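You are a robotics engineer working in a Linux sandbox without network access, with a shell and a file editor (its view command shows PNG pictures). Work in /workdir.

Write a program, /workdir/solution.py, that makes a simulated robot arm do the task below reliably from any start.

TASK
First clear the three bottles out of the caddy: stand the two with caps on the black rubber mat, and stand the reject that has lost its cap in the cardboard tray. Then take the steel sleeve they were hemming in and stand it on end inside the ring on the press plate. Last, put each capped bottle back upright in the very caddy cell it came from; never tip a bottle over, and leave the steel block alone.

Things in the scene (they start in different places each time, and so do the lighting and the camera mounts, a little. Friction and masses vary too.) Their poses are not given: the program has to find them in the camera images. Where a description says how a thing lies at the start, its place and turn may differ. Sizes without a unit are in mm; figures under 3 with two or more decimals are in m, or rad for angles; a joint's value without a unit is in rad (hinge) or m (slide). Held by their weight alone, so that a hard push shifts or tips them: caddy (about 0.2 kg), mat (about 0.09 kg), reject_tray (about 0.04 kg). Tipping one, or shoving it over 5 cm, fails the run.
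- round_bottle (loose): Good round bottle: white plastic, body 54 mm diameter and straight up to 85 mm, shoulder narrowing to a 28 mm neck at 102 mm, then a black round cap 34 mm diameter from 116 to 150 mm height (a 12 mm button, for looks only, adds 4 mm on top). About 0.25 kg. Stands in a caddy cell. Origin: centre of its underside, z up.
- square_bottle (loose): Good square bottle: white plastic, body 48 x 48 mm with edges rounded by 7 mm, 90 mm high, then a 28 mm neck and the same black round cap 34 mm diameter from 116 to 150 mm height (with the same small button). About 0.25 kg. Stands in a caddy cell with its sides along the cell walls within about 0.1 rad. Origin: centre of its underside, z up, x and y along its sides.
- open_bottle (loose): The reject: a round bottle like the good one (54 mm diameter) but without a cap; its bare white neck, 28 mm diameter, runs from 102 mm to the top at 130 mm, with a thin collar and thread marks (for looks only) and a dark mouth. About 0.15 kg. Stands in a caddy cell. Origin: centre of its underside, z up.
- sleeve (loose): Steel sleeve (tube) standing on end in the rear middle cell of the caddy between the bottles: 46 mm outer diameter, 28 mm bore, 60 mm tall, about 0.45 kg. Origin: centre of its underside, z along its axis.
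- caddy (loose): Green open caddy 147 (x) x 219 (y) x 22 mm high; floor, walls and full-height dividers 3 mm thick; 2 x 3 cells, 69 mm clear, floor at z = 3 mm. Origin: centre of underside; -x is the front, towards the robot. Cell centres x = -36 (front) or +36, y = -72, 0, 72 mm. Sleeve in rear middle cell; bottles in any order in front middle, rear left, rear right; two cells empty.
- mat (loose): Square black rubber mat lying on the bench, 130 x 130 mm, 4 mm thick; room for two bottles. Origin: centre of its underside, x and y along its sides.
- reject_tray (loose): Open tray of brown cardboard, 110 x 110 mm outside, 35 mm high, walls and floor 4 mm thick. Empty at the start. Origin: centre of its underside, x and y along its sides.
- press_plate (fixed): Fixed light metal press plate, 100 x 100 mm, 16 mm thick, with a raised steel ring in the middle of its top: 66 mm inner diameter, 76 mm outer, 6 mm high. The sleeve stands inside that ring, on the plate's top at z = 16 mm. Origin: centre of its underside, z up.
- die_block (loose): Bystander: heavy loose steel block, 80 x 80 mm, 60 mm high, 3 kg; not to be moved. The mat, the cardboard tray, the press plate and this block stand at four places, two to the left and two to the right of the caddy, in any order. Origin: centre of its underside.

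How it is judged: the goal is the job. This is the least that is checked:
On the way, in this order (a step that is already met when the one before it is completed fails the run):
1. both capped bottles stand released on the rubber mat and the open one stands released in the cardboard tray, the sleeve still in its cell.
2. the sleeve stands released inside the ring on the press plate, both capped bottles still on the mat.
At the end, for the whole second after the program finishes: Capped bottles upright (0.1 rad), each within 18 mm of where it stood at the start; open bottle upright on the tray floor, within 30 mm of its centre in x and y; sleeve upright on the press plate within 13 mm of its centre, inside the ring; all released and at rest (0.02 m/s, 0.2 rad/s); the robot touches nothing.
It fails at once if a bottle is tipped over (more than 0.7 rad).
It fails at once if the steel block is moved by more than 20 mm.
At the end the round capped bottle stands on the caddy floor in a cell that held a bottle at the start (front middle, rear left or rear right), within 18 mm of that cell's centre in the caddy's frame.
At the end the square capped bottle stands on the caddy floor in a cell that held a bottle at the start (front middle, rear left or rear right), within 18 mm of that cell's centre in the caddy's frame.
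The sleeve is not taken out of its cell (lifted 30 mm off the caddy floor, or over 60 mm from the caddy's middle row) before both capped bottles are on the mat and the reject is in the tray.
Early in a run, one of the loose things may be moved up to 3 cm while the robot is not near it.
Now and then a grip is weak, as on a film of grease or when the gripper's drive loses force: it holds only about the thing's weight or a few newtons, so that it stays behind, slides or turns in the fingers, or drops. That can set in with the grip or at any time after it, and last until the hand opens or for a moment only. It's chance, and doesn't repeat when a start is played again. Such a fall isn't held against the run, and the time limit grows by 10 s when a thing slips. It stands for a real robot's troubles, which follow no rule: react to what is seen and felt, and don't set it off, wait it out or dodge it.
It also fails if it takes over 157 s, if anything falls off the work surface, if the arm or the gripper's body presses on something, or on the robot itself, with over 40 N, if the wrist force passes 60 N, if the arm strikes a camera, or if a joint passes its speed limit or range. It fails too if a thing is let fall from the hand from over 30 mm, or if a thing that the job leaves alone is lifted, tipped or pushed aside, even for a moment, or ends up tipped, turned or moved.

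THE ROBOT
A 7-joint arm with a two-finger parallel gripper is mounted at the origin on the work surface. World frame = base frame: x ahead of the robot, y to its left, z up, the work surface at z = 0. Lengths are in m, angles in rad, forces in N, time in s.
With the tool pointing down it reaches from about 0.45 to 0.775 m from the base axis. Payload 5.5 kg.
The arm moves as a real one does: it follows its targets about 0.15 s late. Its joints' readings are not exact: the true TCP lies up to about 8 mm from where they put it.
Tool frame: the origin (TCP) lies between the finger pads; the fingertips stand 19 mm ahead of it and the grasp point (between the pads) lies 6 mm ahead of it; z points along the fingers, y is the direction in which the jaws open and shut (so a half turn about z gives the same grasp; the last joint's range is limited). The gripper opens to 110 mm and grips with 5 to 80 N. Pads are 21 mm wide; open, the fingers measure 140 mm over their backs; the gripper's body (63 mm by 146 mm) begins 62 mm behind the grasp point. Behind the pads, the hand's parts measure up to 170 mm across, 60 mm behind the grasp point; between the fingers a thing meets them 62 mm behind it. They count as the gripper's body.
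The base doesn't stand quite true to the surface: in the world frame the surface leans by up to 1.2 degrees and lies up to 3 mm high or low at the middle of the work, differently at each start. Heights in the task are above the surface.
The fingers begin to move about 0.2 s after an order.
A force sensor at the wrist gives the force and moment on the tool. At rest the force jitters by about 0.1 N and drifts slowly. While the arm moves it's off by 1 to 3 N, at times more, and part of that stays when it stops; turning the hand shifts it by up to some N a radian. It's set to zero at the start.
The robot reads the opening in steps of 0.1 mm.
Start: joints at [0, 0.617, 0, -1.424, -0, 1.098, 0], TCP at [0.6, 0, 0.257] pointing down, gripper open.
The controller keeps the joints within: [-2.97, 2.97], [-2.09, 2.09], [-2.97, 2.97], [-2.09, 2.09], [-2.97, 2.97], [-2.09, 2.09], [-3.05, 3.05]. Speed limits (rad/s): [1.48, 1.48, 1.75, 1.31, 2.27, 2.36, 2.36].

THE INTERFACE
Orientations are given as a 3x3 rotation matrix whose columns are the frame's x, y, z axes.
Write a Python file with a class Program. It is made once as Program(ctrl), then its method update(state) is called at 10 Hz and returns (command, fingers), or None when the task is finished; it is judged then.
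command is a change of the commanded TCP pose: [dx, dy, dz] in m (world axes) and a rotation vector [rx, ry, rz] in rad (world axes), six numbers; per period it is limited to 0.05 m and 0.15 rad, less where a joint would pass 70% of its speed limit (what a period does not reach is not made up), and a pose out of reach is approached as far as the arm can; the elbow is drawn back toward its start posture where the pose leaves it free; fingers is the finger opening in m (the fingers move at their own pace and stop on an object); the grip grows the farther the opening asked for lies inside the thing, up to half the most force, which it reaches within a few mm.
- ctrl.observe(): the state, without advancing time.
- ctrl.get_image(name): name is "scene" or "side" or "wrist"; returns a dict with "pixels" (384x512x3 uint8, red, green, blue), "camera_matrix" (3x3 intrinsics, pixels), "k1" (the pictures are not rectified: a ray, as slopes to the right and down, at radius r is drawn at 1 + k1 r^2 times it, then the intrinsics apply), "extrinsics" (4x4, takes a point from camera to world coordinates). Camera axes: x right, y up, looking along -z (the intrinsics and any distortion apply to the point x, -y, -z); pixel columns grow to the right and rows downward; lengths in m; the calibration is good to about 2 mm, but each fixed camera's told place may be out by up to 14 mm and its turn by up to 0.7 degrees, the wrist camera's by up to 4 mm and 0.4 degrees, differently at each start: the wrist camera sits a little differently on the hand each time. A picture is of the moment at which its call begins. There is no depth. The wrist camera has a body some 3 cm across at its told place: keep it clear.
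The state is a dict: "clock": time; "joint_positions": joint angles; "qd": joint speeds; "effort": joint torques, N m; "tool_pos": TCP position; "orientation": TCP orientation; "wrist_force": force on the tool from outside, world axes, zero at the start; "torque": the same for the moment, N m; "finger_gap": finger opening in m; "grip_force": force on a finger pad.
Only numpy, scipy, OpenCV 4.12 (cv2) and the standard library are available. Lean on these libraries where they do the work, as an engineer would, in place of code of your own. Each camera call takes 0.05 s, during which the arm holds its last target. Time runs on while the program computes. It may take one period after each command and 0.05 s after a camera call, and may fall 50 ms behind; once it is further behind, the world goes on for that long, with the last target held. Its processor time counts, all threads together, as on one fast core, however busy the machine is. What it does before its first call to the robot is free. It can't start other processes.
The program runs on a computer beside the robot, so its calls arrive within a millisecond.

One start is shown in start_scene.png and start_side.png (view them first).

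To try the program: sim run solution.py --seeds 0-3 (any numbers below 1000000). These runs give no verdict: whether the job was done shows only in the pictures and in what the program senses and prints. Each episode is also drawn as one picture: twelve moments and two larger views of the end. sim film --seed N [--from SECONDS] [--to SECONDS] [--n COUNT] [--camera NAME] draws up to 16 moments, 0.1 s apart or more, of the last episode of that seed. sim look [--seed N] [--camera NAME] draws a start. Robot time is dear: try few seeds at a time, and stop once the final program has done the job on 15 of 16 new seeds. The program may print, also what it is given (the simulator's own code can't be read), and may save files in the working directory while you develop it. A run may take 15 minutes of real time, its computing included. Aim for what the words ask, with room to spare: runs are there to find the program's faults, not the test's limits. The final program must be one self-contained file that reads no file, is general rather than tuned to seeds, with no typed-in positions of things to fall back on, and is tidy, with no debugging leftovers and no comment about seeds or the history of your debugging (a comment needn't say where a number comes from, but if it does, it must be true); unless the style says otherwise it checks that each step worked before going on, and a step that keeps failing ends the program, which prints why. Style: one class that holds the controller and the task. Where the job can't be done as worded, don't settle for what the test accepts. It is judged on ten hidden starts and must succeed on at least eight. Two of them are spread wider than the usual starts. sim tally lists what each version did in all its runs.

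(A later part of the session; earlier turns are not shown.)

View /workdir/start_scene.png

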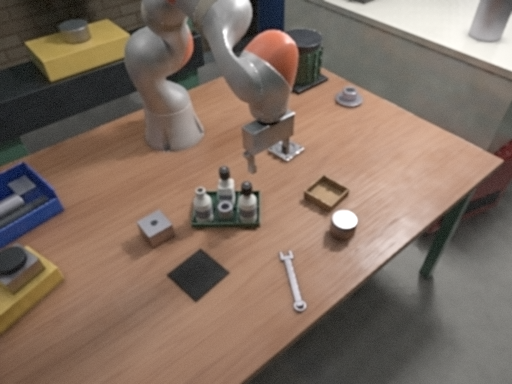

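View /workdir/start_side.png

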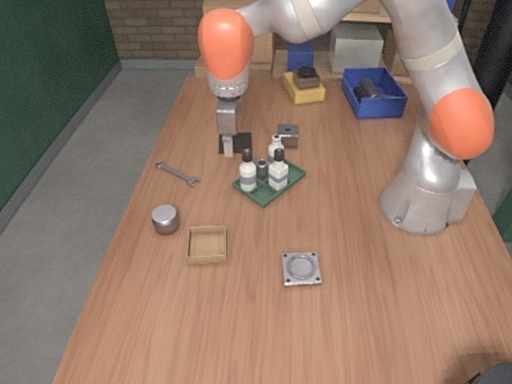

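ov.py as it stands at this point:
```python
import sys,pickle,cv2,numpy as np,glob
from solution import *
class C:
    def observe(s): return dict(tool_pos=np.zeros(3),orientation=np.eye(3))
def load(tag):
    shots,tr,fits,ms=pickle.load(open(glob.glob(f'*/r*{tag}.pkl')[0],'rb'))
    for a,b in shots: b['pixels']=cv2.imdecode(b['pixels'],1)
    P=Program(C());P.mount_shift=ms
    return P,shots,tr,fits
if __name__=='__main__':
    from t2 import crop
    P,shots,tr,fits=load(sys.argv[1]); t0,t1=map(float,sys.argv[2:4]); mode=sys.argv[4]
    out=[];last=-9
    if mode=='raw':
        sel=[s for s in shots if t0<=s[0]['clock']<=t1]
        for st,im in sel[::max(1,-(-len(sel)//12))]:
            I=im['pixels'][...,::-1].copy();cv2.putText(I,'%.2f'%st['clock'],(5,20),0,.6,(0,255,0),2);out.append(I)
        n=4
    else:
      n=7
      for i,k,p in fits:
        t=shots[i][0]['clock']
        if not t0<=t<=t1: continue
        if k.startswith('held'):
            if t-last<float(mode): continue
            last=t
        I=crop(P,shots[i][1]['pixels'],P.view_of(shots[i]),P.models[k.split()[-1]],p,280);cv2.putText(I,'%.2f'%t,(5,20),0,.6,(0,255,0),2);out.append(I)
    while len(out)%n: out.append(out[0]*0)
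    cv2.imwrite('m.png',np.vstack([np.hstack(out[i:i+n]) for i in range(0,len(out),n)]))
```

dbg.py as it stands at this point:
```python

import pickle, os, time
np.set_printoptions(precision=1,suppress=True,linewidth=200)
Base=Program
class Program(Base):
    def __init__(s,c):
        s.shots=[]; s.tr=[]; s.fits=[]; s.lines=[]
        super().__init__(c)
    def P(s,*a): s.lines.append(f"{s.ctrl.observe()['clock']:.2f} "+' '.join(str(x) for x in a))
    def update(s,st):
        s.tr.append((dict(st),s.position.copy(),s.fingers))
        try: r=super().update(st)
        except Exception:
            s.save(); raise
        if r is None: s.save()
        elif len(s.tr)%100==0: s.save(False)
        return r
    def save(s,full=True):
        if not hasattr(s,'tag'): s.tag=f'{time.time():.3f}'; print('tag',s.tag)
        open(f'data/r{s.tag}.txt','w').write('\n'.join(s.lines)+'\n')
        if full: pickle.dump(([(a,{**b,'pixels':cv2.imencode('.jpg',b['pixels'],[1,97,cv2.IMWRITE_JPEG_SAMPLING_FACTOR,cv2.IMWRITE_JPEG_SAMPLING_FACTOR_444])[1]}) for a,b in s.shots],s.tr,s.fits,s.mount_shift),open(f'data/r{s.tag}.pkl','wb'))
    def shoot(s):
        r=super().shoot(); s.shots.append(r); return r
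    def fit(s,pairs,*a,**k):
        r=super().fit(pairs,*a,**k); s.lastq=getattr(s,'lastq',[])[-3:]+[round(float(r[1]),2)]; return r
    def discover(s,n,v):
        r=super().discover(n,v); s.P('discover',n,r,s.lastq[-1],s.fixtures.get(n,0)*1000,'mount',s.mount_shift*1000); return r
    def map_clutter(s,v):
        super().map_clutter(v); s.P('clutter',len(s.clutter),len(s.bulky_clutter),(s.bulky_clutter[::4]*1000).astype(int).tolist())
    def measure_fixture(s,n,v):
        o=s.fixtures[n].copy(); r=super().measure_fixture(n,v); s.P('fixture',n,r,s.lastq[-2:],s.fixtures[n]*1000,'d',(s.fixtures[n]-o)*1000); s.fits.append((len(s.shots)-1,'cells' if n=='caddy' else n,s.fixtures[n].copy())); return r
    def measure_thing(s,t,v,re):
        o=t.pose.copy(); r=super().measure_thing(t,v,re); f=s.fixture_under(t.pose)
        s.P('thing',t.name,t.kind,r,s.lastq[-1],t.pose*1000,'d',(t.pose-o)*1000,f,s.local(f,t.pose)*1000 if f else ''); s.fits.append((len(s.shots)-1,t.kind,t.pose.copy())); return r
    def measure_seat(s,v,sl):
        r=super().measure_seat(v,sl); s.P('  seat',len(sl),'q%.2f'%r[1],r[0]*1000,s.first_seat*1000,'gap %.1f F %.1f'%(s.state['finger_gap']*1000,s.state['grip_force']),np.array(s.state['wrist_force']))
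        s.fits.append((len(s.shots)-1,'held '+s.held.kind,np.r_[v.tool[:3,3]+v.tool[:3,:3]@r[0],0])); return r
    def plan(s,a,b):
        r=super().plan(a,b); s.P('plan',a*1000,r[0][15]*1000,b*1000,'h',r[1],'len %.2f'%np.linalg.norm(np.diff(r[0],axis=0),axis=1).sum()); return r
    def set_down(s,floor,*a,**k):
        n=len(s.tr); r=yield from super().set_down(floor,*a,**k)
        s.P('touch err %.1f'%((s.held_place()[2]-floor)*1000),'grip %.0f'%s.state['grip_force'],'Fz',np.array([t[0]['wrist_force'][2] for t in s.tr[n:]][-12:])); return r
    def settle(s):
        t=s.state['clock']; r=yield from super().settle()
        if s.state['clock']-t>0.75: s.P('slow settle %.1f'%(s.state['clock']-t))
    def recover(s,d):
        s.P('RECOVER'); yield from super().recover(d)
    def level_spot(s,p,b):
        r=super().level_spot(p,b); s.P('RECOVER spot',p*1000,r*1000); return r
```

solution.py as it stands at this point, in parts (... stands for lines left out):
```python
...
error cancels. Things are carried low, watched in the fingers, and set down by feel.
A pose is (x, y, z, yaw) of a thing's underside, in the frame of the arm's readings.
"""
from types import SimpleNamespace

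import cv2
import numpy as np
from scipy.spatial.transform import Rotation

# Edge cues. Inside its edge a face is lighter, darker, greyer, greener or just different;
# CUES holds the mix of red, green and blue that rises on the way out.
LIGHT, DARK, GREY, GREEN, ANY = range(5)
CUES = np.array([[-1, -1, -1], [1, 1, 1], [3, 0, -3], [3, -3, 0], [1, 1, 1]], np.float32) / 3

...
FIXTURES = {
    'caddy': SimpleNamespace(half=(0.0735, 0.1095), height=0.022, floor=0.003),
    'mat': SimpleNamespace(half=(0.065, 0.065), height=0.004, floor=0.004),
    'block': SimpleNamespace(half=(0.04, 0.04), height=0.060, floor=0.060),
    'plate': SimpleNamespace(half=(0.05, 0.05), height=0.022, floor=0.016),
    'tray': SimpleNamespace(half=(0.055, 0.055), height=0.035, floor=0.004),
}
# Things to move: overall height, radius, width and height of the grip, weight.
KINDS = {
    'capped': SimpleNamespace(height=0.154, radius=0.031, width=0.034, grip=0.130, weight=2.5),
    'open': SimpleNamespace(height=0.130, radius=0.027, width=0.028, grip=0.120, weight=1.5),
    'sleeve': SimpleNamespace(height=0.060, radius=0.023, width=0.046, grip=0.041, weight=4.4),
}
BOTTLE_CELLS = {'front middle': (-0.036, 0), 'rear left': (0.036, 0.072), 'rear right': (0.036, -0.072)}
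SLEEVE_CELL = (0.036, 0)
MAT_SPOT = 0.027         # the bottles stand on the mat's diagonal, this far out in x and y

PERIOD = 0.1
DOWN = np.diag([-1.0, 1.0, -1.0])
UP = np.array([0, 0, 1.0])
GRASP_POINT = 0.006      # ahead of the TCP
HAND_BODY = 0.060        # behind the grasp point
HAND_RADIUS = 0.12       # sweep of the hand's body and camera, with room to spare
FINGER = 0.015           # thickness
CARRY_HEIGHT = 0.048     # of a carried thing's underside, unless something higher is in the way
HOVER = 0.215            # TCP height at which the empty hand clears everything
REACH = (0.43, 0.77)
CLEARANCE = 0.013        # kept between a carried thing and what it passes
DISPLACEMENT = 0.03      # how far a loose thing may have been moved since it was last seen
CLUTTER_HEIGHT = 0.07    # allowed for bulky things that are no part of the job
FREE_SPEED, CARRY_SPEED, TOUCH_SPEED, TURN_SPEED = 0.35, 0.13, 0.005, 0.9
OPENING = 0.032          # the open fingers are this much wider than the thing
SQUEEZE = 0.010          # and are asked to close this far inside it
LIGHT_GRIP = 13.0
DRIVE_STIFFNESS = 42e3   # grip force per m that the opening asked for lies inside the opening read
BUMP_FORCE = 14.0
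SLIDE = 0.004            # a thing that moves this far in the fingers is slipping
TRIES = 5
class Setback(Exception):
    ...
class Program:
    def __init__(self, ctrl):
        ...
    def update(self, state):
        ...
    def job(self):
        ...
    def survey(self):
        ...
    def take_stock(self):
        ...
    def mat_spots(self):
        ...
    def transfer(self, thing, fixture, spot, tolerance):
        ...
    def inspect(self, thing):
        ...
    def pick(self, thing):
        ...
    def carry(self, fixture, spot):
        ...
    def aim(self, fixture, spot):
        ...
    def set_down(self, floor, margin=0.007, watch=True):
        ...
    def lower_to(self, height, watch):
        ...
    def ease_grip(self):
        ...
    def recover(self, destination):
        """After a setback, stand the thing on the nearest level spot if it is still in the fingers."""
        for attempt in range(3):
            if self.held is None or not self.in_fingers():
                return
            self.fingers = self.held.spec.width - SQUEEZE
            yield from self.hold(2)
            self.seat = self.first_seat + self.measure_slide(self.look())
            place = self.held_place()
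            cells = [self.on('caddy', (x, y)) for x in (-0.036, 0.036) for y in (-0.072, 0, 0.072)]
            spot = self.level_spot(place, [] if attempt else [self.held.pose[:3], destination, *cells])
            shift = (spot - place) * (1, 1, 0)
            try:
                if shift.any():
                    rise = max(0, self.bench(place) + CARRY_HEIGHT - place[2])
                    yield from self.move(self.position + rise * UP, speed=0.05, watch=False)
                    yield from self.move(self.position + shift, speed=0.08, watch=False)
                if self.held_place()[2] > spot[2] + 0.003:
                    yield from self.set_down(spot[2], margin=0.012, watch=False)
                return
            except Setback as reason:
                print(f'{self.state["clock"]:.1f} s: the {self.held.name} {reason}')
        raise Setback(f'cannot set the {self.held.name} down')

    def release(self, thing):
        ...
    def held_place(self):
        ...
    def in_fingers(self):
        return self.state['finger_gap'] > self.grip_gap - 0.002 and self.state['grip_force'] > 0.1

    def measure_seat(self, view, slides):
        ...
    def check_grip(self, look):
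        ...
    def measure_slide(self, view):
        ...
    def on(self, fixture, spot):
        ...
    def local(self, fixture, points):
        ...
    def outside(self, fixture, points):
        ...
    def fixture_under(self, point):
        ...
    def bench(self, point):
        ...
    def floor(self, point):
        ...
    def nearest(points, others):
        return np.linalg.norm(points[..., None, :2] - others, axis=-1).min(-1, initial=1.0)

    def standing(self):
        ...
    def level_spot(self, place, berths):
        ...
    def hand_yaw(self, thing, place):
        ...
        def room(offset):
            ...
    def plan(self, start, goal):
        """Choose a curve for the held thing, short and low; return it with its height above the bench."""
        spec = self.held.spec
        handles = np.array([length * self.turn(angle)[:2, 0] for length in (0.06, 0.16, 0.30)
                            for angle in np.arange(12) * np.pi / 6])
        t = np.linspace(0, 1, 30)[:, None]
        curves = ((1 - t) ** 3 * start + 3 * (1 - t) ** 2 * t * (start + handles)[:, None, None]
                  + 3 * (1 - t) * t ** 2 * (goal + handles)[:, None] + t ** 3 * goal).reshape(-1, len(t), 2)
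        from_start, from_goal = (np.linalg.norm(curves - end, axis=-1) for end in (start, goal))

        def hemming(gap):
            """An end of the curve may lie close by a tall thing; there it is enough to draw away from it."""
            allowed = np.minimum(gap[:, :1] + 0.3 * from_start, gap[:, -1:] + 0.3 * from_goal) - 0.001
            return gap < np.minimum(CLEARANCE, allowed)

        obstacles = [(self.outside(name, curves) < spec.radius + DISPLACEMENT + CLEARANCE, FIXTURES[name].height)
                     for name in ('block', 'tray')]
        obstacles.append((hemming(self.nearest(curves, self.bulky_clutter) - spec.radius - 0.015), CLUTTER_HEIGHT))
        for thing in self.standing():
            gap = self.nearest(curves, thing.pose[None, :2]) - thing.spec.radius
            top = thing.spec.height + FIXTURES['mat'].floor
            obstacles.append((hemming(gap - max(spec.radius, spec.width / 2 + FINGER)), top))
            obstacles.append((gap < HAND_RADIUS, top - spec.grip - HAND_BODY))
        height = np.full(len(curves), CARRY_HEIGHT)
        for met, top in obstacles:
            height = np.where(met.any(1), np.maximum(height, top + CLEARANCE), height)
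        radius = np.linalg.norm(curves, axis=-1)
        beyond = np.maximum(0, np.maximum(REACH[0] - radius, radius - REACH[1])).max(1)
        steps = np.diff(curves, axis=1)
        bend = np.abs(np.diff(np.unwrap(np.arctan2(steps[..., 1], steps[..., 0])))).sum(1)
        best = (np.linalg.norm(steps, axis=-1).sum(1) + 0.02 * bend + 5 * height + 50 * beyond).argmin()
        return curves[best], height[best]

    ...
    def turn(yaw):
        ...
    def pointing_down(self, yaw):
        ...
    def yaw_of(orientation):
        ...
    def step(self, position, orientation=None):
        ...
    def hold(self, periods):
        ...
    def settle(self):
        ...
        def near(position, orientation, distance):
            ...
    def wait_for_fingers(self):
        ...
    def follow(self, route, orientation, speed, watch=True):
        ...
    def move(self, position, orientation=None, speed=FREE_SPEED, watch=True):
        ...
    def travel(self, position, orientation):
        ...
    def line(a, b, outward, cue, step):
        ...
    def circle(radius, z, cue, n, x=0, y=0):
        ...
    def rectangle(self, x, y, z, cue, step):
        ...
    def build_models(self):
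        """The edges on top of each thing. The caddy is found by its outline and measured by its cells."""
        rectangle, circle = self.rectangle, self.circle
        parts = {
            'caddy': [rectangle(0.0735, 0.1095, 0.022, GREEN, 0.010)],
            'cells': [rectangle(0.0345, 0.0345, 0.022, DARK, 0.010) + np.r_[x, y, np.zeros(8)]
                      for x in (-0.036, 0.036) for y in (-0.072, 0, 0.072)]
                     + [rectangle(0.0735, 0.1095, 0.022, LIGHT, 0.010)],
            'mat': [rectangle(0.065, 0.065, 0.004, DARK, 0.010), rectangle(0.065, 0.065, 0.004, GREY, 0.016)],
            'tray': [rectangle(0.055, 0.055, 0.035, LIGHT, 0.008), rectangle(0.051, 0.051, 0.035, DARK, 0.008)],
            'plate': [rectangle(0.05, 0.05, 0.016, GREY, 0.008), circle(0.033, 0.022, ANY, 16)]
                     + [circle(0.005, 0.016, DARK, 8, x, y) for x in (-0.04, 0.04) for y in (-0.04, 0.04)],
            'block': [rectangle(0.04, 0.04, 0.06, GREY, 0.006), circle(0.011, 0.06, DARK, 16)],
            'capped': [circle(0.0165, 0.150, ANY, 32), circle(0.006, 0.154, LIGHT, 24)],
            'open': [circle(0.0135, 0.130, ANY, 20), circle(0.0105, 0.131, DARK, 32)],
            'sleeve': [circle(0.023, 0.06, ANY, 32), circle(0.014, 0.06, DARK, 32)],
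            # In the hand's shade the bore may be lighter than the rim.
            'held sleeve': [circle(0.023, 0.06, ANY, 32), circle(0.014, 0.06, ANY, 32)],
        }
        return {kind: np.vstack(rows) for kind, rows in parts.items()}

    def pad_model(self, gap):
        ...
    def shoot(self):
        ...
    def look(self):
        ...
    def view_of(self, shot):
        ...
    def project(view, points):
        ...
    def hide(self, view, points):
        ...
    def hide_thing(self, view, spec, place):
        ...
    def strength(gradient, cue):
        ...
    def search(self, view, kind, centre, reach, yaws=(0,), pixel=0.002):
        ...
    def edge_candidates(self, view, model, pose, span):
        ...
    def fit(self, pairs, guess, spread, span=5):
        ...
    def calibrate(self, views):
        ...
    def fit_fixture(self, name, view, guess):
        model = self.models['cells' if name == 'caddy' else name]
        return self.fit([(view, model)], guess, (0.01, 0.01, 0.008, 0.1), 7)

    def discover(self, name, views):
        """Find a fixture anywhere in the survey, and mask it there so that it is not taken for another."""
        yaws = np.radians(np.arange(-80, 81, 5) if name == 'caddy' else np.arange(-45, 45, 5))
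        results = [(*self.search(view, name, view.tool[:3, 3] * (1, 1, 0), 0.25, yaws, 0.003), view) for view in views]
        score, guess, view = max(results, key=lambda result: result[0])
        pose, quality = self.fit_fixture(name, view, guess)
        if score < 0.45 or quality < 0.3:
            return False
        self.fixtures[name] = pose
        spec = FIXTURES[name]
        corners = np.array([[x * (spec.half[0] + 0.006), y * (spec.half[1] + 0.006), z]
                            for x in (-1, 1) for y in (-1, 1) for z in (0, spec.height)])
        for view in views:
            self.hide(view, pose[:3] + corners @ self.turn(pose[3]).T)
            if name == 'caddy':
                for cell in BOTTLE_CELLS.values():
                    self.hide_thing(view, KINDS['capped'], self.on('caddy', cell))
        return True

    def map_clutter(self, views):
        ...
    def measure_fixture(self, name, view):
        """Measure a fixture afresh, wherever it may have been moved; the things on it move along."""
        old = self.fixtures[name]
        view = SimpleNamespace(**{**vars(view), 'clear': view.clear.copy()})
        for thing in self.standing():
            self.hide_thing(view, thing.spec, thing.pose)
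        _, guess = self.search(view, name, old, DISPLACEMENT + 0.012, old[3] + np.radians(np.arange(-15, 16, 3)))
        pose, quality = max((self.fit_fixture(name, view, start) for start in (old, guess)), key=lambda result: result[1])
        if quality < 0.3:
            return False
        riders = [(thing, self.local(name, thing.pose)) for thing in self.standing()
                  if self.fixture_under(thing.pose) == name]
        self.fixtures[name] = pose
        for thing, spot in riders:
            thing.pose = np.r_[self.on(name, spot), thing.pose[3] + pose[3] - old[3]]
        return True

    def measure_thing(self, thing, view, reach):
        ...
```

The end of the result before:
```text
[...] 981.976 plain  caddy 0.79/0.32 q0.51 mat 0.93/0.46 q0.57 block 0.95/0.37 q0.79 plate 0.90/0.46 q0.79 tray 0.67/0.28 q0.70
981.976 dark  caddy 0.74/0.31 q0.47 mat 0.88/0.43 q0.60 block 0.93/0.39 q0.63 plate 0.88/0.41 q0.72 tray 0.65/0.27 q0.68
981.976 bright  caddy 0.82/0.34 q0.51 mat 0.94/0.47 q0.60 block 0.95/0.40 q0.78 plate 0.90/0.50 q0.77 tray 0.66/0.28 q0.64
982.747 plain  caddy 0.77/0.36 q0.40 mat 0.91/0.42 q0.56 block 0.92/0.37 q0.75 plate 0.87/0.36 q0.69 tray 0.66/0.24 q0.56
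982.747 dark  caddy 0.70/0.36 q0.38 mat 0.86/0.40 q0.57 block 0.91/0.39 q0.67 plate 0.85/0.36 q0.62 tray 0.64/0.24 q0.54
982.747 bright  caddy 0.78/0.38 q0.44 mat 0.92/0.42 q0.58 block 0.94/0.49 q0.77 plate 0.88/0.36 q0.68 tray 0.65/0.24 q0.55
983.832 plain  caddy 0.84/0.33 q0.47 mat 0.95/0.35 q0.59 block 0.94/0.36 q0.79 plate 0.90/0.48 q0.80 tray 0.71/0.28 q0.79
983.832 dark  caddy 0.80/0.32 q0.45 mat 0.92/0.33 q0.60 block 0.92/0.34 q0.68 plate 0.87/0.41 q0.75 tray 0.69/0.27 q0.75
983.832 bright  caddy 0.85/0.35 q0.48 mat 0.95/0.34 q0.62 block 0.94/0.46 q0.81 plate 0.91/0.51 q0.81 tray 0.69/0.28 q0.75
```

```bash
cd /workdir; cat > t5.py <<'E'
from ov import *
np.set_printoptions(precision=1,suppress=True,linewidth=220)
for f in sorted(glob.glob('data/r*.pkl')):
    P,shots,tr,fits=load(f.split('/r')[1][:-4]); print(f)
    for i,k,p in fits:
        if k!='mat': continue
        v=P.view_of(shots[i]); o=''
        for cue in (DARK,GREY):
            r,q=P.fit([(v,P.rectangle(.065,.065,.004,cue,.006))],p,(.01,.01,.008,.1),7); o+=f'  {(r-p)*1000} z{r[2]*1000:.1f} {q:.2f}'
        print('  %.1f z%.1f'%(shots[i][0]['clock'],p[2]*1000),o)
E
python3 t5.py | head -30
```

```text
data/r1799218239.270.pkl
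  18.1 z3.8   [-0.  -0.  -0.9  3. ] z2.9 0.61  [-1.4  1.   0.3  1.3] z4.1 0.44
  19.2 z3.2   [ 0.   0.1 -0.7 -0. ] z2.6 0.62  [-1.1  0.8  2.2 -3.7] z5.4 0.40
  24.0 z3.1   [-0.   0.  -0.7 -0.4] z2.4 0.65  [-1.2  0.8  2.4 -5.4] z5.5 0.40
  51.8 z5.7   [-0.  -0.2 -0.2 -0.3] z5.5 0.51  [-1.2  0.5  2.   1.3] z7.7 0.40
  57.1 z4.6   [-0.  -0.1 -0.6 -2. ] z4.0 0.67  [-1.7  1.1  0.3 -4. ] z4.9 0.48
  74.5 z3.7   [ 0.2 -0.3  0.6 -1.7] z4.4 0.68  [-1.4  0.9  1.4 -1.4] z5.1 0.49
  90.2 z2.8   [-0.1  0.1 -0.2 -0.7] z2.5 0.64  [-1.3  0.5  4.2 -0.6] z7.0 0.41
data/r1799218243.102.pkl
  19.0 z10.9   [-0.  -0.1  0.1  1.4] z11.0 0.73  [-1.2  1.6  0.6  1.7] z11.4 0.55
  23.7 z11.0   [-0.  -0.1  0.2  2.9] z11.1 0.78  [-0.9  1.9  1.2  1.8] z12.1 0.55
  50.2 z11.5   [ 0.  -0.1  0.2 -0.8] z11.6 0.55  [-0.8  1.4  0.9 -0.5] z12.3 0.35
  55.2 z11.2   [ 0.   0.  -0.1  1.7] z11.1 0.61  [-0.9  1.6  1.3  1.6] z12.6 0.36
  72.8 z11.2   [ 0.1 -0.   0.   3.3] z11.2 0.60  [-0.8  1.6  1.2  2.9] z12.3 0.37
  90.0 z11.2   [-0.  -0.1 -0.   2.7] z11.2 0.77  [-1.   1.8  1.1  3.8] z12.3 0.53
data/r1799218244.362.pkl
  32.4 z6.5   [ 0.3 -0.2  0.7  0.6] z7.2 0.59  [-1.4  1.1  2.1 -2. ] z8.7 0.51
  37.5 z5.9   [-0.  -0.   0.3 -2.1] z6.2 0.64  [-0.6  0.3  6.  -5.8] z11.9 0.47
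  46.4 z7.4   [-0.   0.1 -0.1  1.6] z7.2 0.51  [-1.9  1.5 -0.   3.4] z7.3 0.43
  51.4 z6.2   [-0.1 -0.1 -0.7  0.5] z5.6 0.70  [-1.4  1.6 -0.  -0.9] z6.2 0.47
  69.9 z6.0   [-0.   0.1 -0.4 -0. ] z5.6 0.68  [-1.1  1.6  1.4 -7.5] z7.4 0.46
  84.6 z5.6   [-0.  -0.1  0.3  0.4] z5.8 0.65  [-0.6  0.2  5.8 -3.9] z11.4 0.50
data/r1799218245.233.pkl
  20.1 z3.6   [-0.1  0.  -0.   0. ] z3.6 0.61  [-1.5  1.7  1.3 -1.3] z4.9 0.47
  25.6 z2.7   [-0.  -0.  -0.1 -1.3] z2.6 0.62  [-1.   1.7  1.3 -1.6] z4.0 0.46
  50.3 z2.9   [-0.  -0.1 -0.   1.6] z2.8 0.61  [-1.3  1.9  1.   4.8] z3.9 0.50
  55.3 z2.7   [ 0.  -0.   0.1  1.1] z2.8 0.70  [-1.   2.1  0.9  0.4] z3.6 0.44
  73.2 z2.7   [-0.   0.1  0.3  1.1] z3.0 0.69  [-1.   2.1  1.5 -0.9] z4.2 0.42
  88.3 z3.0   [-0.1 -0.1  0.1 -0.8] z3.1 0.61  [-1.5  1.6  1.6 -3.5] z4.6 0.45
data/r1799218402.204.pkl
```

```bash
cd /workdir; python3 - <<'E'
s=open('solution.py').read()
def rep(a,b):
    global s
    assert s.count(a)==1,a
    s=s.replace(a,b)
rep("""        model = self.models['cells' if name == 'caddy' else name]
""","""        model = self.models.get(f'fine {name}', self.models[name])
""")
rep("""            'cells': [rectangle(0.0345, 0.0345, 0.022, DARK, 0.010) + np.r_[x, y, np.zeros(8)]
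                      for x in (-0.036, 0.036) for y in (-0.072, 0, 0.072)]
                     + [rectangle(0.0735, 0.1095, 0.022, LIGHT, 0.010)],
""","""            'fine caddy': [rectangle(0.0735, 0.1095, 0.022, LIGHT, 0.010)]
                          + [rectangle(0.0345, 0.0345, 0.022, DARK, 0.010) + np.r_[cell, np.zeros(8)] for cell in CELLS],
""")
rep("""GREY, 0.016)],
""","""GREY, 0.016)],
            'fine mat': [rectangle(0.065, 0.065, 0.004, DARK, 0.006)],
""")
rep("The caddy is found by its outline and measured by its cells.","Where there is a fine model, the plain one only serves to find it.")
rep("BOTTLE_CELLS = ","CELLS = [(x, y) for x in (-0.036, 0.036) for y in (-0.072, 0, 0.072)]\nBOTTLE_CELLS = ")
rep("[self.on('caddy', (x, y)) for x in (-0.036, 0.036) for y in (-0.072, 0, 0.072)]","[self.on('caddy', cell) for cell in CELLS]")
rep("score < 0.45 or quality < 0.3","score < 0.5 or quality < 0.25")
rep("""        if quality < 0.3:
            return False
        riders""","""        if quality < 0.27:
            return False
        riders""")
open('solution.py','w').write(s)
d=open('dbg.py').read().replace("'cells' if n=='caddy' else n","n")
open('dbg.py','w').write(d)
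E
cat > inj.py <<'E'

Logged=Program
class Program(Logged):
    """fault injection: PLAN maps pick number -> (fault, periods after the grip)"""
    n=0; age=0; fake=False
    def pick(s,t):
        s.n+=1; s.age=0; s.fake=False; yield from super().pick(t)
    def measure_slide(s,v):
        r=super().measure_slide(v)
        if s.fake: s.fake=False; return r+(0,0,0.006)
        return r
    def update(s,st):
        r=super().update(st)
        if r is not None and s.held is not None:
            s.age+=1
            f,a=PLAN.get(s.n,(None,0))
            if f=='fake' and s.age==a: s.fake=True
            if f=='drop' and s.age==a: s.P('INJECT',s.held_place()*1000)
            if f=='drop' and a<=s.age<a+3: r=(r[0],s.held.spec.width+0.001)
        return r
E
(cat solution.py dbg.py; echo "PLAN={1:('drop',1),2:('fake',30),4:('fake',22),7:('drop',35)}"; cat inj.py) > dev3.py; mv data/r* old/; sim run dev3.py --seeds 11,12;  grep -H -E "slow|touch|RECOV|False|INJ|plan" data/r*.txt | cut -c14-200
```

```text
seed 11: ran (135.51 s, 2.61 s of it while the program computed)
  peaks (forces smoothed over 0.04 s; joint_speed as a share of its limit): {'wrist_N': 23.81, 'joint_speed': 0.7}
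  printed:
    tag 1799219081.098
    12.4 s: the front middle bottle slipped out of the fingers
    19.8 s: the front middle bottle slid 6 mm in the fingers
    39.6 s: the front middle bottle is in place (tray)
    46.3 s: the rear left bottle slid 6 mm in the fingers
    66.9 s: the rear left bottle is in place (mat)
    81.3 s: the rear right bottle is in place (mat)
    86.0 s: the sleeve slid 9 mm in the fingers
    104.0 s: the sleeve is in place (plate)
    118.3 s: the rear right bottle is in place (caddy)
    134.0 s: the rear left bottle is in place (caddy)
    Done at 134.0 s
seed 12: ran (142.57 s, 1.93 s of it while the program computed)
  peaks (forces smoothed over 0.04 s; joint_speed as a share of its limit): {'wrist_N': 15.39, 'joint_speed': 0.36}
  printed:
    tag 1799219080.822
    13.4 s: the front middle bottle slid 5 mm in the fingers
    22.8 s: the front middle bottle slid 6 mm in the fingers
    45.0 s: the front middle bottle is in place (mat)
    51.4 s: the rear left bottle slid 6 mm in the fingers
    71.9 s: the rear left bottle is in place (mat)
    86.7 s: the rear right bottle is in place (tray)
    95.5 s: the sleeve slipped out of the fingers
    111.2 s: the sleeve is in place (plate)
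    126.4 s: the rear left bottle is in place (caddy)
    140.9 s: the front middle bottle is in place (caddy)
    Done at 140.9 s
seed 11 drawn, picture: /workdir/pics/film_23_11.png
seed 12 drawn, picture: /workdir/pics/film_23_12.png
2 run
080.822.txt:12.79 INJECT [556.  165.2   7.2]
080.822.txt:13.49 RECOVER
080.822.txt:13.74 RECOVER spot [556.  165.1  12.1] [556.  165.1   7.3]
080.822.txt:15.34 touch err -0.2 grip 16 Fz [-2.7 -2.6 -2.6 -2.7 -2.6 -2.6 -2.5 -2.7 -2.6 -2.9  8.1 12.9]
080.822.txt:20.38 plan [555.7 164.9] [511.  300.9] [469.2 426.1] h 0.048 len 0.28
080.822.txt:22.83 RECOVER
080.822.txt:23.08 RECOVER spot [514.2 288.6  53.1] [578.5 232.6   7.5]
080.822.txt:28.98 touch err -0.5 grip 17 Fz [-2.7 -2.6 -2.6 -2.4 -2.4 -2.5 -2.5 -2.4 -2.4 -2.5  3.3  7.9]
080.822.txt:34.10 plan [577.  232.9] [521.1 333.1] [469.2 426.1] h 0.048 len 0.22
080.822.txt:43.30 touch err -2.7 grip 17 Fz [-2.7 -2.4 -2.3 -2.3 -2.5 -2.5 -2.5 -2.8 -3.1 -1.8  8.7 12.3]
080.822.txt:49.81 plan [640.2 211.6] [585.8 294.3] [535.2 371.5] h 0.048 len 0.19
080.822.txt:51.41 RECOVER
080.822.txt:51.66 RECOVER spot [610.  259.3  51.3] [577.5 232.5   5.8]
080.822.txt:57.36 touch err -1.7 grip 14 Fz [-2.3 -2.6 -2.5 -2.3 -2.4 -2.1 -2.1 -2.2 -2.2 -2.1 10.2 16. ]
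080.822.txt:62.31 plan [577. 233.] [544.2 301.4] [535.2 371.5] h 0.048 len 0.15
080.822.txt:70.16 touch err -5.6 grip 14 Fz [-2.3 -2.4 -2.4 -2.5 -2.5 -2.4 -2.5 -2.7 -2.5 -2.5 10.3 15.1]
080.822.txt:76.85 plan [601.7  75.1] [622.  -55.9] [ 662.5 -171.1] h 0.048 len 0.26
080.822.txt:85.00 touch err -2.7 grip 15 Fz [-1.5 -1.6 -1.7 -1.8 -1.6 -1.6 -1.6 -1.5 -1.4 -1.3  6.1 10.7]
080.822.txt:92.29 plan [622.9 140.9] [554.6 -91. ] [ 491.6 -302.6] h 0.048 len 0.46
080.822.txt:95.19 INJECT [572.4 -22.4  54.7]
080.822.txt:95.54 RECOVER
080.822.txt:101.67 plan [564.6 -49.9] [ 515.4 -178.3] [ 491.6 -302.6] h 0.048 len 0.26
080.822.txt:109.02 touch err 1.1 grip 12 Fz [-4.  -4.1 -4.2 -4.1 -4.1 -4.  -3.9 -4.  -4.2 -4.4  8.9 12.8]
080.822.txt:117.41 plan [535.5 369.8] [593.6 287.7] [647.4 211.1] h 0.048 len 0.19
080.822.txt:124.71 touch err -0.9 grip 14 Fz [-2.6 -2.9 -2.9 -2.9 -2.5 -2.6 -2.6 -2.5 -2.7 -2.7  2.5  7.6]
080.822.txt:131.11 plan [492.6 433.3] [514.8 289.8] [556.8 163.4] h 0.048 len 0.28
080.822.txt:139.16 touch err -1.4 grip 17 Fz [-2.6 -2.6 -2.7 -2.6 -2.4 -2.3 -2.4 -2.6 -2.9 -3.   4.2  9.6]
081.098.txt:12.09 INJECT [507.1 -32.4   2.9]
081.098.txt:12.39 RECOVER
081.098.txt:17.54 plan [507.  -32.6] [ 464.1 -169. ] [ 480.6 -314.7] h 0.048 len 0.29
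081.098.txt:19.84 RECOVER
081.098.txt:20.20 RECOVER spot [ 463.2 -156.    49.4] [ 453.2 -171.     1.4]
081.098.txt:25.50 touch err -1.2 grip 14 Fz [-1.5 -1.3 -1.6 -1.7 -1.8 -2.1 -1.9 -2.1 -2.  -1.9 15.8 24.7]
081.098.txt:30.84 plan [ 452.7 -171.7] [ 478.2 -242.4] [ 480.6 -314.7] h 0.048 len 0.15
081.098.txt:37.89 touch err -1.2 grip 14 Fz [-1.8 -2.  -2.1 -2.  -1.9 -1.6 -1.7 -1.7 -1.6 -1.6 10.1 16.5]
081.098.txt:44.73 plan [599.2   3.4] [ 671.  -128.4] [ 694.6 -291.5] h 0.048 len 0.32
081.098.txt:46.33 RECOVER
081.098.txt:46.83 RECOVER spot [638.8 -33.8  50.1] [668.8 -43.8   2.7]
081.098.txt:52.33 touch err -1.6 grip 14 Fz [-1.6 -2.  -1.9 -2.  -1.6 -1.8 -1.9 -2.1 -2.  -2.1  9.5 13.7]
081.098.txt:57.52 plan [669.1 -44.3] [ 682.5 -172.7] [ 694.6 -291.5] h 0.048 len 0.25
081.098.txt:65.28 touch err -0.4 grip 14 Fz [-1.8 -1.6 -1.7 -1.8 -2.  -2.  -1.7 -1.9 -2.  -1.8  3.5  7.1]
081.098.txt:69.42 slow settle 1.5
081.098.txt:72.78 plan [ 540.3 -127.7] [ 582.  -193.4] [ 637.3 -238.9] h 0.048 len 0.15
081.098.txt:79.58 touch err -1.3 grip 17 Fz [-1.8 -1.7 -1.6 -1.7 -1.4 -1.5 -1.5 -1.6 -1.8 -1.5  6.1  9.6]
081.098.txt:86.03 RECOVER
081.098.txt:86.33 RECOVER spot [570.7 -60.4   0.3] [570.7 -60.4   3.3]
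081.098.txt:92.62 plan [571.9 -60.1] [502.1 150.1] [437.7 342.3] h 0.048 len 0.42
081.098.txt:101.72 touch err -1.5 grip 13 Fz [-4.  -3.9 -3.9 -3.9 -3.8 -4.  -4.  -4.2 -4.1 -4.1  0.8 11.6]
081.098.txt:109.96 plan [ 638.2 -237.8] [ 597.7 -173.4] [ 543.6 -128.9] h 0.048 len 0.15
081.098.txt:116.56 touch err 0.2 grip 17 Fz [-1.3 -1.3 -1.4 -1.4 -1.2 -1.1 -1.3 -1.5 -1.5 -1.3  9.8 14.5]
081.098.txt:120.61 slow settle 1.3
081.098.txt:123.96 plan [ 693.  -290.5] [ 645.6 -138.2] [601.3   1.7] h 0.048 len 0.31
081.098.txt:132.26 touch err -1.2 grip 14 Fz [-1.8 -1.8 -2.  -2.1 -1.7 -1.5 -1.4 -1.3 -1.4 -1.3  9.8 16. ]
```

```bash
cd /workdir; grep -E "^(8[2-9]|9[0-2])\." data/r*081.098.txt | cut -c1-150; echo; grep -E "mat|touch" data/r*080.822.txt | cut -c1-150; python3 ov.py 081.098 82 89 raw
```

View /workdir/m.png

```text
82.58 fixture caddy True [0.64, 0.64] [ 540.1  -48.6    0.3 -420.2] d [ 1.   0.2  1.2 -0.2]
82.58 thing sleeve sleeve True 0.74 [ 570.6  -59.6    2.5 -420.2] d [-0.4  0.1 -0.7  0. ] caddy [32.3  2.4]
85.33   seat 5 q0.40 [-0.2  0.2 45.6] [-0. -0. 47.] gap 45.9 F 40.0 [-0.4  0.2  0.8]
85.67   seat 1 q0.43 [-0.2 -0.  47.1] [-0. -0. 47.] gap 45.9 F 32.7 [-0.1 -0.4 -1.5]
86.03   seat 1 q0.10 [-0.2 -0.1 44.5] [-0. -0. 47.] gap 44.7 F 32.7 [-0.4 -0.1 -2.6]
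86.03   seat 11 q0.31 [-0.5  0.3 54.2] [-0. -0. 47.] gap 44.7 F 32.7 [-0.4 -0.1 -2.6]
86.03 RECOVER
86.28   seat 1 q0.15 [ 0.   0.2 45.2] [-0. -0. 47.] gap 44.7 F 32.7 [-0.3  0.  -2.5]
86.28   seat 11 q0.30 [-0.5 -0.5 57.9] [-0. -0. 47.] gap 44.7 F 32.7 [-0.3  0.  -2.5]
86.33 RECOVER spot [570.7 -60.4   0.3] [570.7 -60.4   3.3]
88.58 fixture caddy True [0.63, 0.63] [ 540.   -48.5    0.3 -419.5] d [-0.1  0.1  0.   0.8]
88.58 thing sleeve sleeve True 0.74 [ 572.1  -60.2    2.6 -104. ] d [ 1.7 -0.7 -0.7  0. ] caddy [34.   2.4]
91.33   seat 5 q0.33 [-0.2  0.5 45.1] [-0. -0. 47.] gap 44.6 F 40.0 [-0.6  0.3  1.1]
91.68   seat 1 q0.29 [-0.3  0.1 46. ] [-0. -0. 47.] gap 44.6 F 40.0 [-0.2  0.2 -4.6]
92.03   seat 1 q0.28 [-0.2  0.1 45.9] [-0. -0. 47.] gap 44.6 F 40.0 [-0.3 -0.9 -4.3]
92.48   seat 1 q0.31 [-0.4  0.1 46.1] [-0. -0. 47.] gap 44.6 F 40.0 [-0.5 -0.2 -3.8]
92.62 plan [571.9 -60.1] [502.1 150.1] [437.7 342.3] h 0.048 len 0.42
92.97   seat 1 q0.29 [-0.3  0.1 46.1] [-0. -0. 47.] gap 44.6 F 40.0 [-0.3 -0.  -4.6]

7.07 discover mat True 0.81 [ 491.1  394.8    7.2 -174. ] mount [1.7 1.1 1.4]
15.34 touch err -0.2 grip 16 Fz [-2.7 -2.6 -2.6 -2.7 -2.6 -2.6 -2.5 -2.7 -2.6 -2.9  8.1 12.9]
28.98 touch err -0.5 grip 17 Fz [-2.7 -2.6 -2.6 -2.4 -2.4 -2.5 -2.5 -2.4 -2.4 -2.5  3.3  7.9]
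37.85 fixture mat True [0.04, 0.81] [ 513.2  402.9    2.6 -178.4] d [22.1  8.1 -4.5 -4.4]
39.00 fixture mat True [0.76, 0.76] [ 513.4  402.7    2.2 -178.1] d [ 0.2 -0.2 -0.4  0.3]
43.30 touch err -2.7 grip 17 Fz [-2.7 -2.4 -2.3 -2.3 -2.5 -2.5 -2.5 -2.8 -3.1 -1.8  8.7 12.3]
45.05 fixture mat True [0.88, 0.88] [ 513.4  402.8    1.  -177.6] d [ 0.   0.1 -1.2  0.5]
45.05 thing front middle bottle capped True 0.66 [ 491.6  433.4    2.8 -296.4] d [-0.1 -0.8 -2.3  0. ] mat [-26.9  26.3]
57.36 touch err -1.7 grip 14 Fz [-2.3 -2.6 -2.5 -2.3 -2.4 -2.1 -2.1 -2.2 -2.2 -2.1 10.2 16. ]
65.36 fixture mat True [0.88, 0.88] [ 514.1  401.2    5.5 -174.7] d [ 0.7 -1.7  4.4  2.9]
70.16 touch err -5.6 grip 14 Fz [-2.3 -2.4 -2.4 -2.5 -2.5 -2.4 -2.5 -2.7 -2.5 -2.5 10.3 15.1]
71.91 fixture mat True [0.85, 0.85] [ 514.   401.2    5.6 -174.4] d [-0.1  0.1  0.2  0.3]
71.91 thing rear left bottle capped True 0.57 [ 536.3  369.9    4.2 -297.3] d [ 0.3 -0.3 -5.5  0. ] mat [ 27.3 -27. ]
85.00 touch err -2.7 grip 15 Fz [-1.5 -1.6 -1.7 -1.8 -1.6 -1.6 -1.6 -1.5 -1.4 -1.3  6.1 10.7]
109.02 touch err 1.1 grip 12 Fz [-4.  -4.1 -4.2 -4.1 -4.1 -4.  -3.9 -4.  -4.2 -4.4  8.9 12.8]
114.02 fixture mat True [0.85, 0.85] [ 514.   401.6    4.3 -174. ] d [-0.   0.4 -1.3  0.4]
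114.02 thing rear left bottle capped True 0.56 [ 535.6  369.9    2.8 -296.8] d [-0.7 -0.4 -5.5  0. ] mat [ 26.8 -27.5]
124.71 touch err -0.9 grip 14 Fz [-2.6 -2.9 -2.9 -2.9 -2.5 -2.6 -2.6 -2.5 -2.7 -2.7  2.5  7.6]
127.91 fixture mat True [0.8, 0.8] [ 513.4  402.6    3.6 -176.3] d [-0.6  1.  -0.7 -2.3]
127.91 thing front middle bottle capped True 0.66 [ 492.7  433.4    4.7 -295. ] d [ 1.1  0.2 -2.9  0. ] mat [-25.8  26.7]
139.16 touch err -1.4 grip 17 Fz [-2.6 -2.6 -2.7 -2.6 -2.4 -2.3 -2.4 -2.6 -2.9 -3.   4.2  9.6]
```

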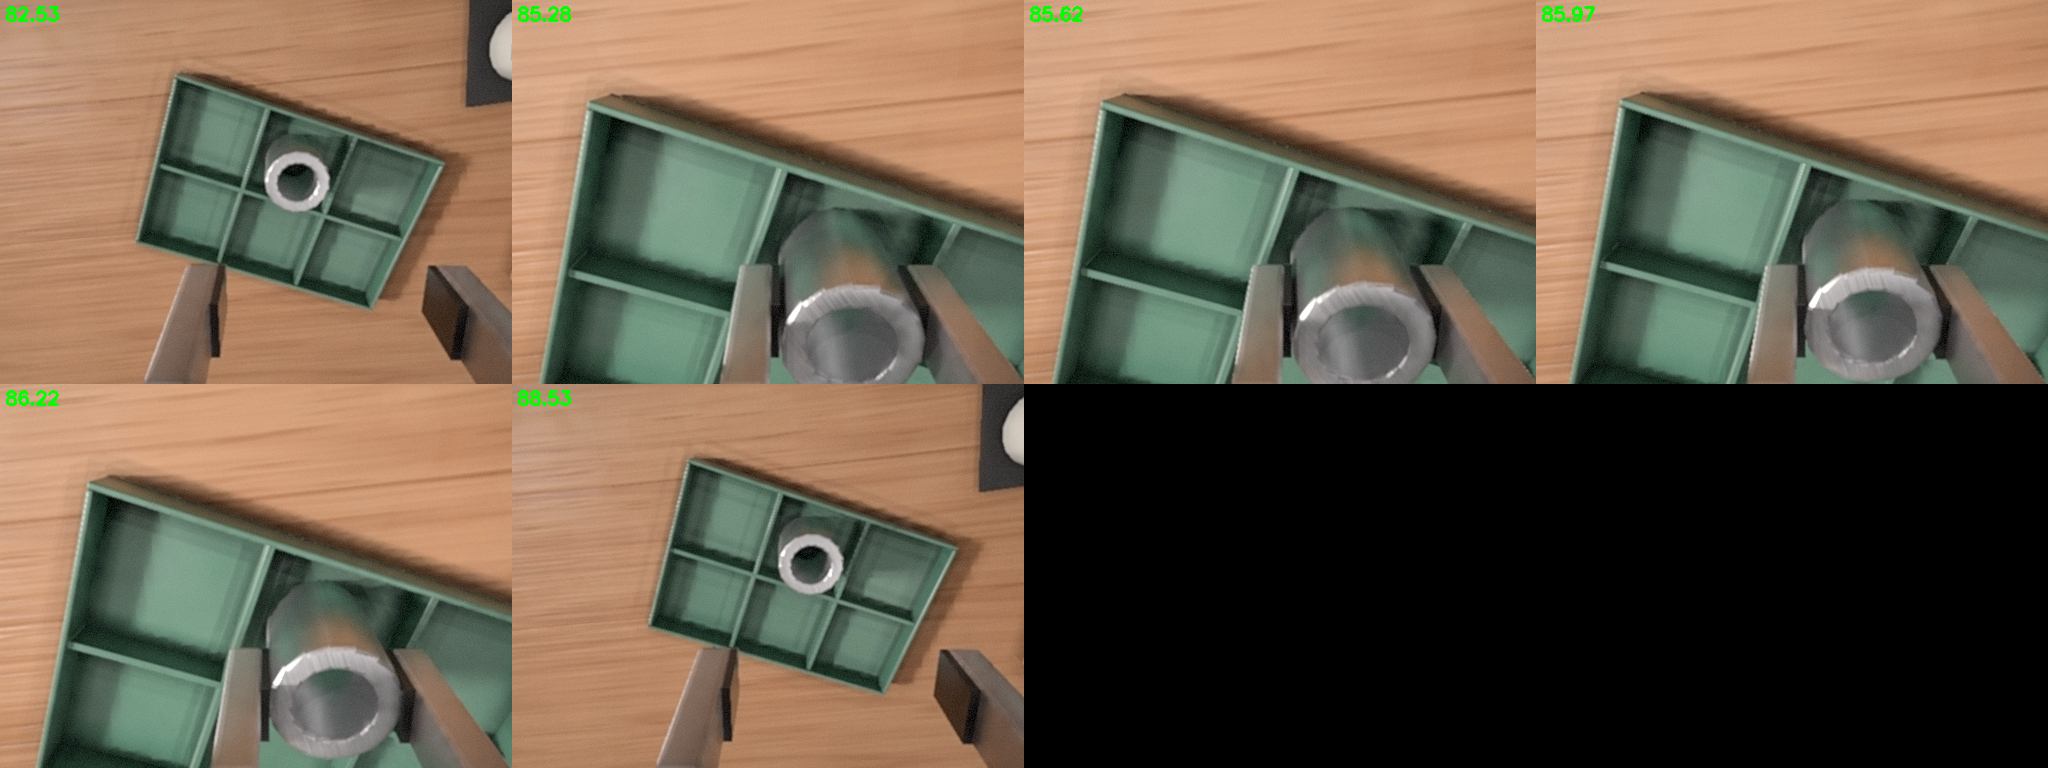

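```bash
cd /workdir; python3 - <<'E'
s=open('solution.py').read()
def rep(a,b):
    global s
    assert s.count(a)==1,a
    s=s.replace(a,b)
rep("self.grip_gap - 0.002","self.grip_gap - 0.003")
rep("from scipy.spatial.transform","from scipy.spatial import KDTree\nfrom scipy.spatial.transform")
rep("""        return np.linalg.norm(points[..., None, :2] - others, axis=-1).min(-1, initial=1.0)""",
'''        """Distance in x and y from each point to the nearest of the others; infinite beyond 0.2 m."""
        return KDTree(others).query(points[..., :2], distance_upper_bound=0.2)[0]''')
rep("""        best = (np.linalg.norm(steps, axis=-1).sum(1) + 0.02 * bend + 5 * height + 50 * beyond).argmin()
""","""        uneven = np.min([self.nearest(curves, self.clutter)]
                        + [self.outside(name, curves) for name in self.fixtures], axis=0) < spec.radius
        length = (np.linalg.norm(steps, axis=-1) * (1 + uneven[:, 1:] + uneven[:, :-1])).sum(1)
        best = (length + 0.02 * bend + 6 * height + 50 * beyond).argmin()
""")
rep('''"""Choose a curve for the held thing, short and low; return it with its height above the bench."""''',
'''"""Choose a curve for the held thing; return it with its height above the bench.

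        The best is short, low and over the open bench, where a thing that falls can land upright."""''')
open('solution.py','w').write(s)
E
(cat solution.py dbg.py; echo "PLAN={1:('drop',30),3:('drop',33),5:('drop',36)}"; cat inj.py) > dev3.py; mv data/r* old/; sim run dev3.py --seeds 13,14;  grep -H -E "slow|touch|RECOV|False|INJ|plan" data/r*.txt | cut -c14-110
```

```text
seed 13: ran (45.13 s, 1.02 s of it while the program computed)
  peaks (forces smoothed over 0.04 s; joint_speed as a share of its limit): {'wrist_N': 8.41, 'joint_speed': 0.35}
  printed:
    tag 1799219592.573
    16.3 s: the front middle bottle slipped out of the fingers
    31.8 s: the front middle bottle is in place (tray)
    40.1 s: the rear left bottle slipped out of the fingers
    Stopped at 43.7 s: cannot see the rear left bottle standing upright
seed 14: ran (44.44 s, 1.29 s of it while the program computed)
  peaks (forces smoothed over 0.04 s; joint_speed as a share of its limit): {'wrist_N': 4.48, 'joint_speed': 0.4}
  printed:
    tag 1799219594.314
    16.0 s: the front middle bottle slipped out of the fingers
    31.5 s: the front middle bottle is in place (mat)
    39.5 s: the rear left bottle slipped out of the fingers
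    Stopped at 43.0 s: cannot see the rear left bottle standing upright
seed 13 drawn, picture: /workdir/pics/film_25_13.png
seed 14 drawn, picture: /workdir/pics/film_25_14.png
2 run
592.573.txt:13.78 plan [576.4  82.8] [470.9 -39. ] [ 596.3 -340.2] h 0.048 len 0.52
592.573.txt:15.93 INJECT [484.3  43.2  51.9]
592.573.txt:16.27 RECOVER
592.573.txt:21.32 plan [469.1  13. ] [ 524.4 -174.3] [ 596.3 -340.2] h 0.048 len 0.38
592.573.txt:30.12 touch err -0.8 grip 14 Fz [-1.8 -1.8 -1.9 -2.1 -2.3 -2.2 -2.2 -2.  -1.9 -1.8  4
592.573.txt:37.23 plan [662.5 128.3] [428.8 227.5] [286.3 405.3] h 0.048 len 0.49
592.573.txt:39.77 INJECT [544.7 187.   53.2]
592.573.txt:40.12 RECOVER
592.573.txt:41.88 thing rear left bottle capped False 0.16 [ 523.7  195.2    5.2 -305.4] d [0. 0.
592.573.txt:42.83 thing rear left bottle capped False 0.25 [ 523.7  195.2    5.2 -305.4] d [0. 0.
592.573.txt:43.77 thing rear left bottle capped False 0.35 [ 523.7  195.2    5.2 -305.4] d [0. 0.
594.314.txt:13.58 plan [516.4 -28.8] [ 469.7 -150.7] [ 655.4 -260.7] h 0.048 len 0.40
594.314.txt:15.73 INJECT [446.5 -86.   54.2]
594.314.txt:15.98 RECOVER
594.314.txt:21.48 plan [ 454.  -115.4] [ 508.8 -210.6] [ 655.4 -260.7] h 0.048 len 0.27
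594.314.txt:29.88 touch err -3.5 grip 17 Fz [-3.  -2.8 -3.1 -2.9 -2.7 -2.7 -3.  -2.5 -2.6 -2.6  1
594.314.txt:36.56 plan [573.6  56.3] [540.7 224.5] [510.9 379.1] h 0.048 len 0.33
594.314.txt:39.11 INJECT [550.2 184.5  51.9]
594.314.txt:39.46 RECOVER
594.314.txt:41.21 thing rear left bottle open False 0.12 [545.1 206.1   3.6 191.2] d [0. 0. 0. 0.
594.314.txt:42.06 thing rear left bottle open False 0.25 [545.1 206.1   3.6 191.2] d [0. 0. 0. 0.
594.314.txt:43.01 thing rear left bottle open False 0.26 [545.1 206.1   3.6 191.2] d [0. 0. 0. 0.
```

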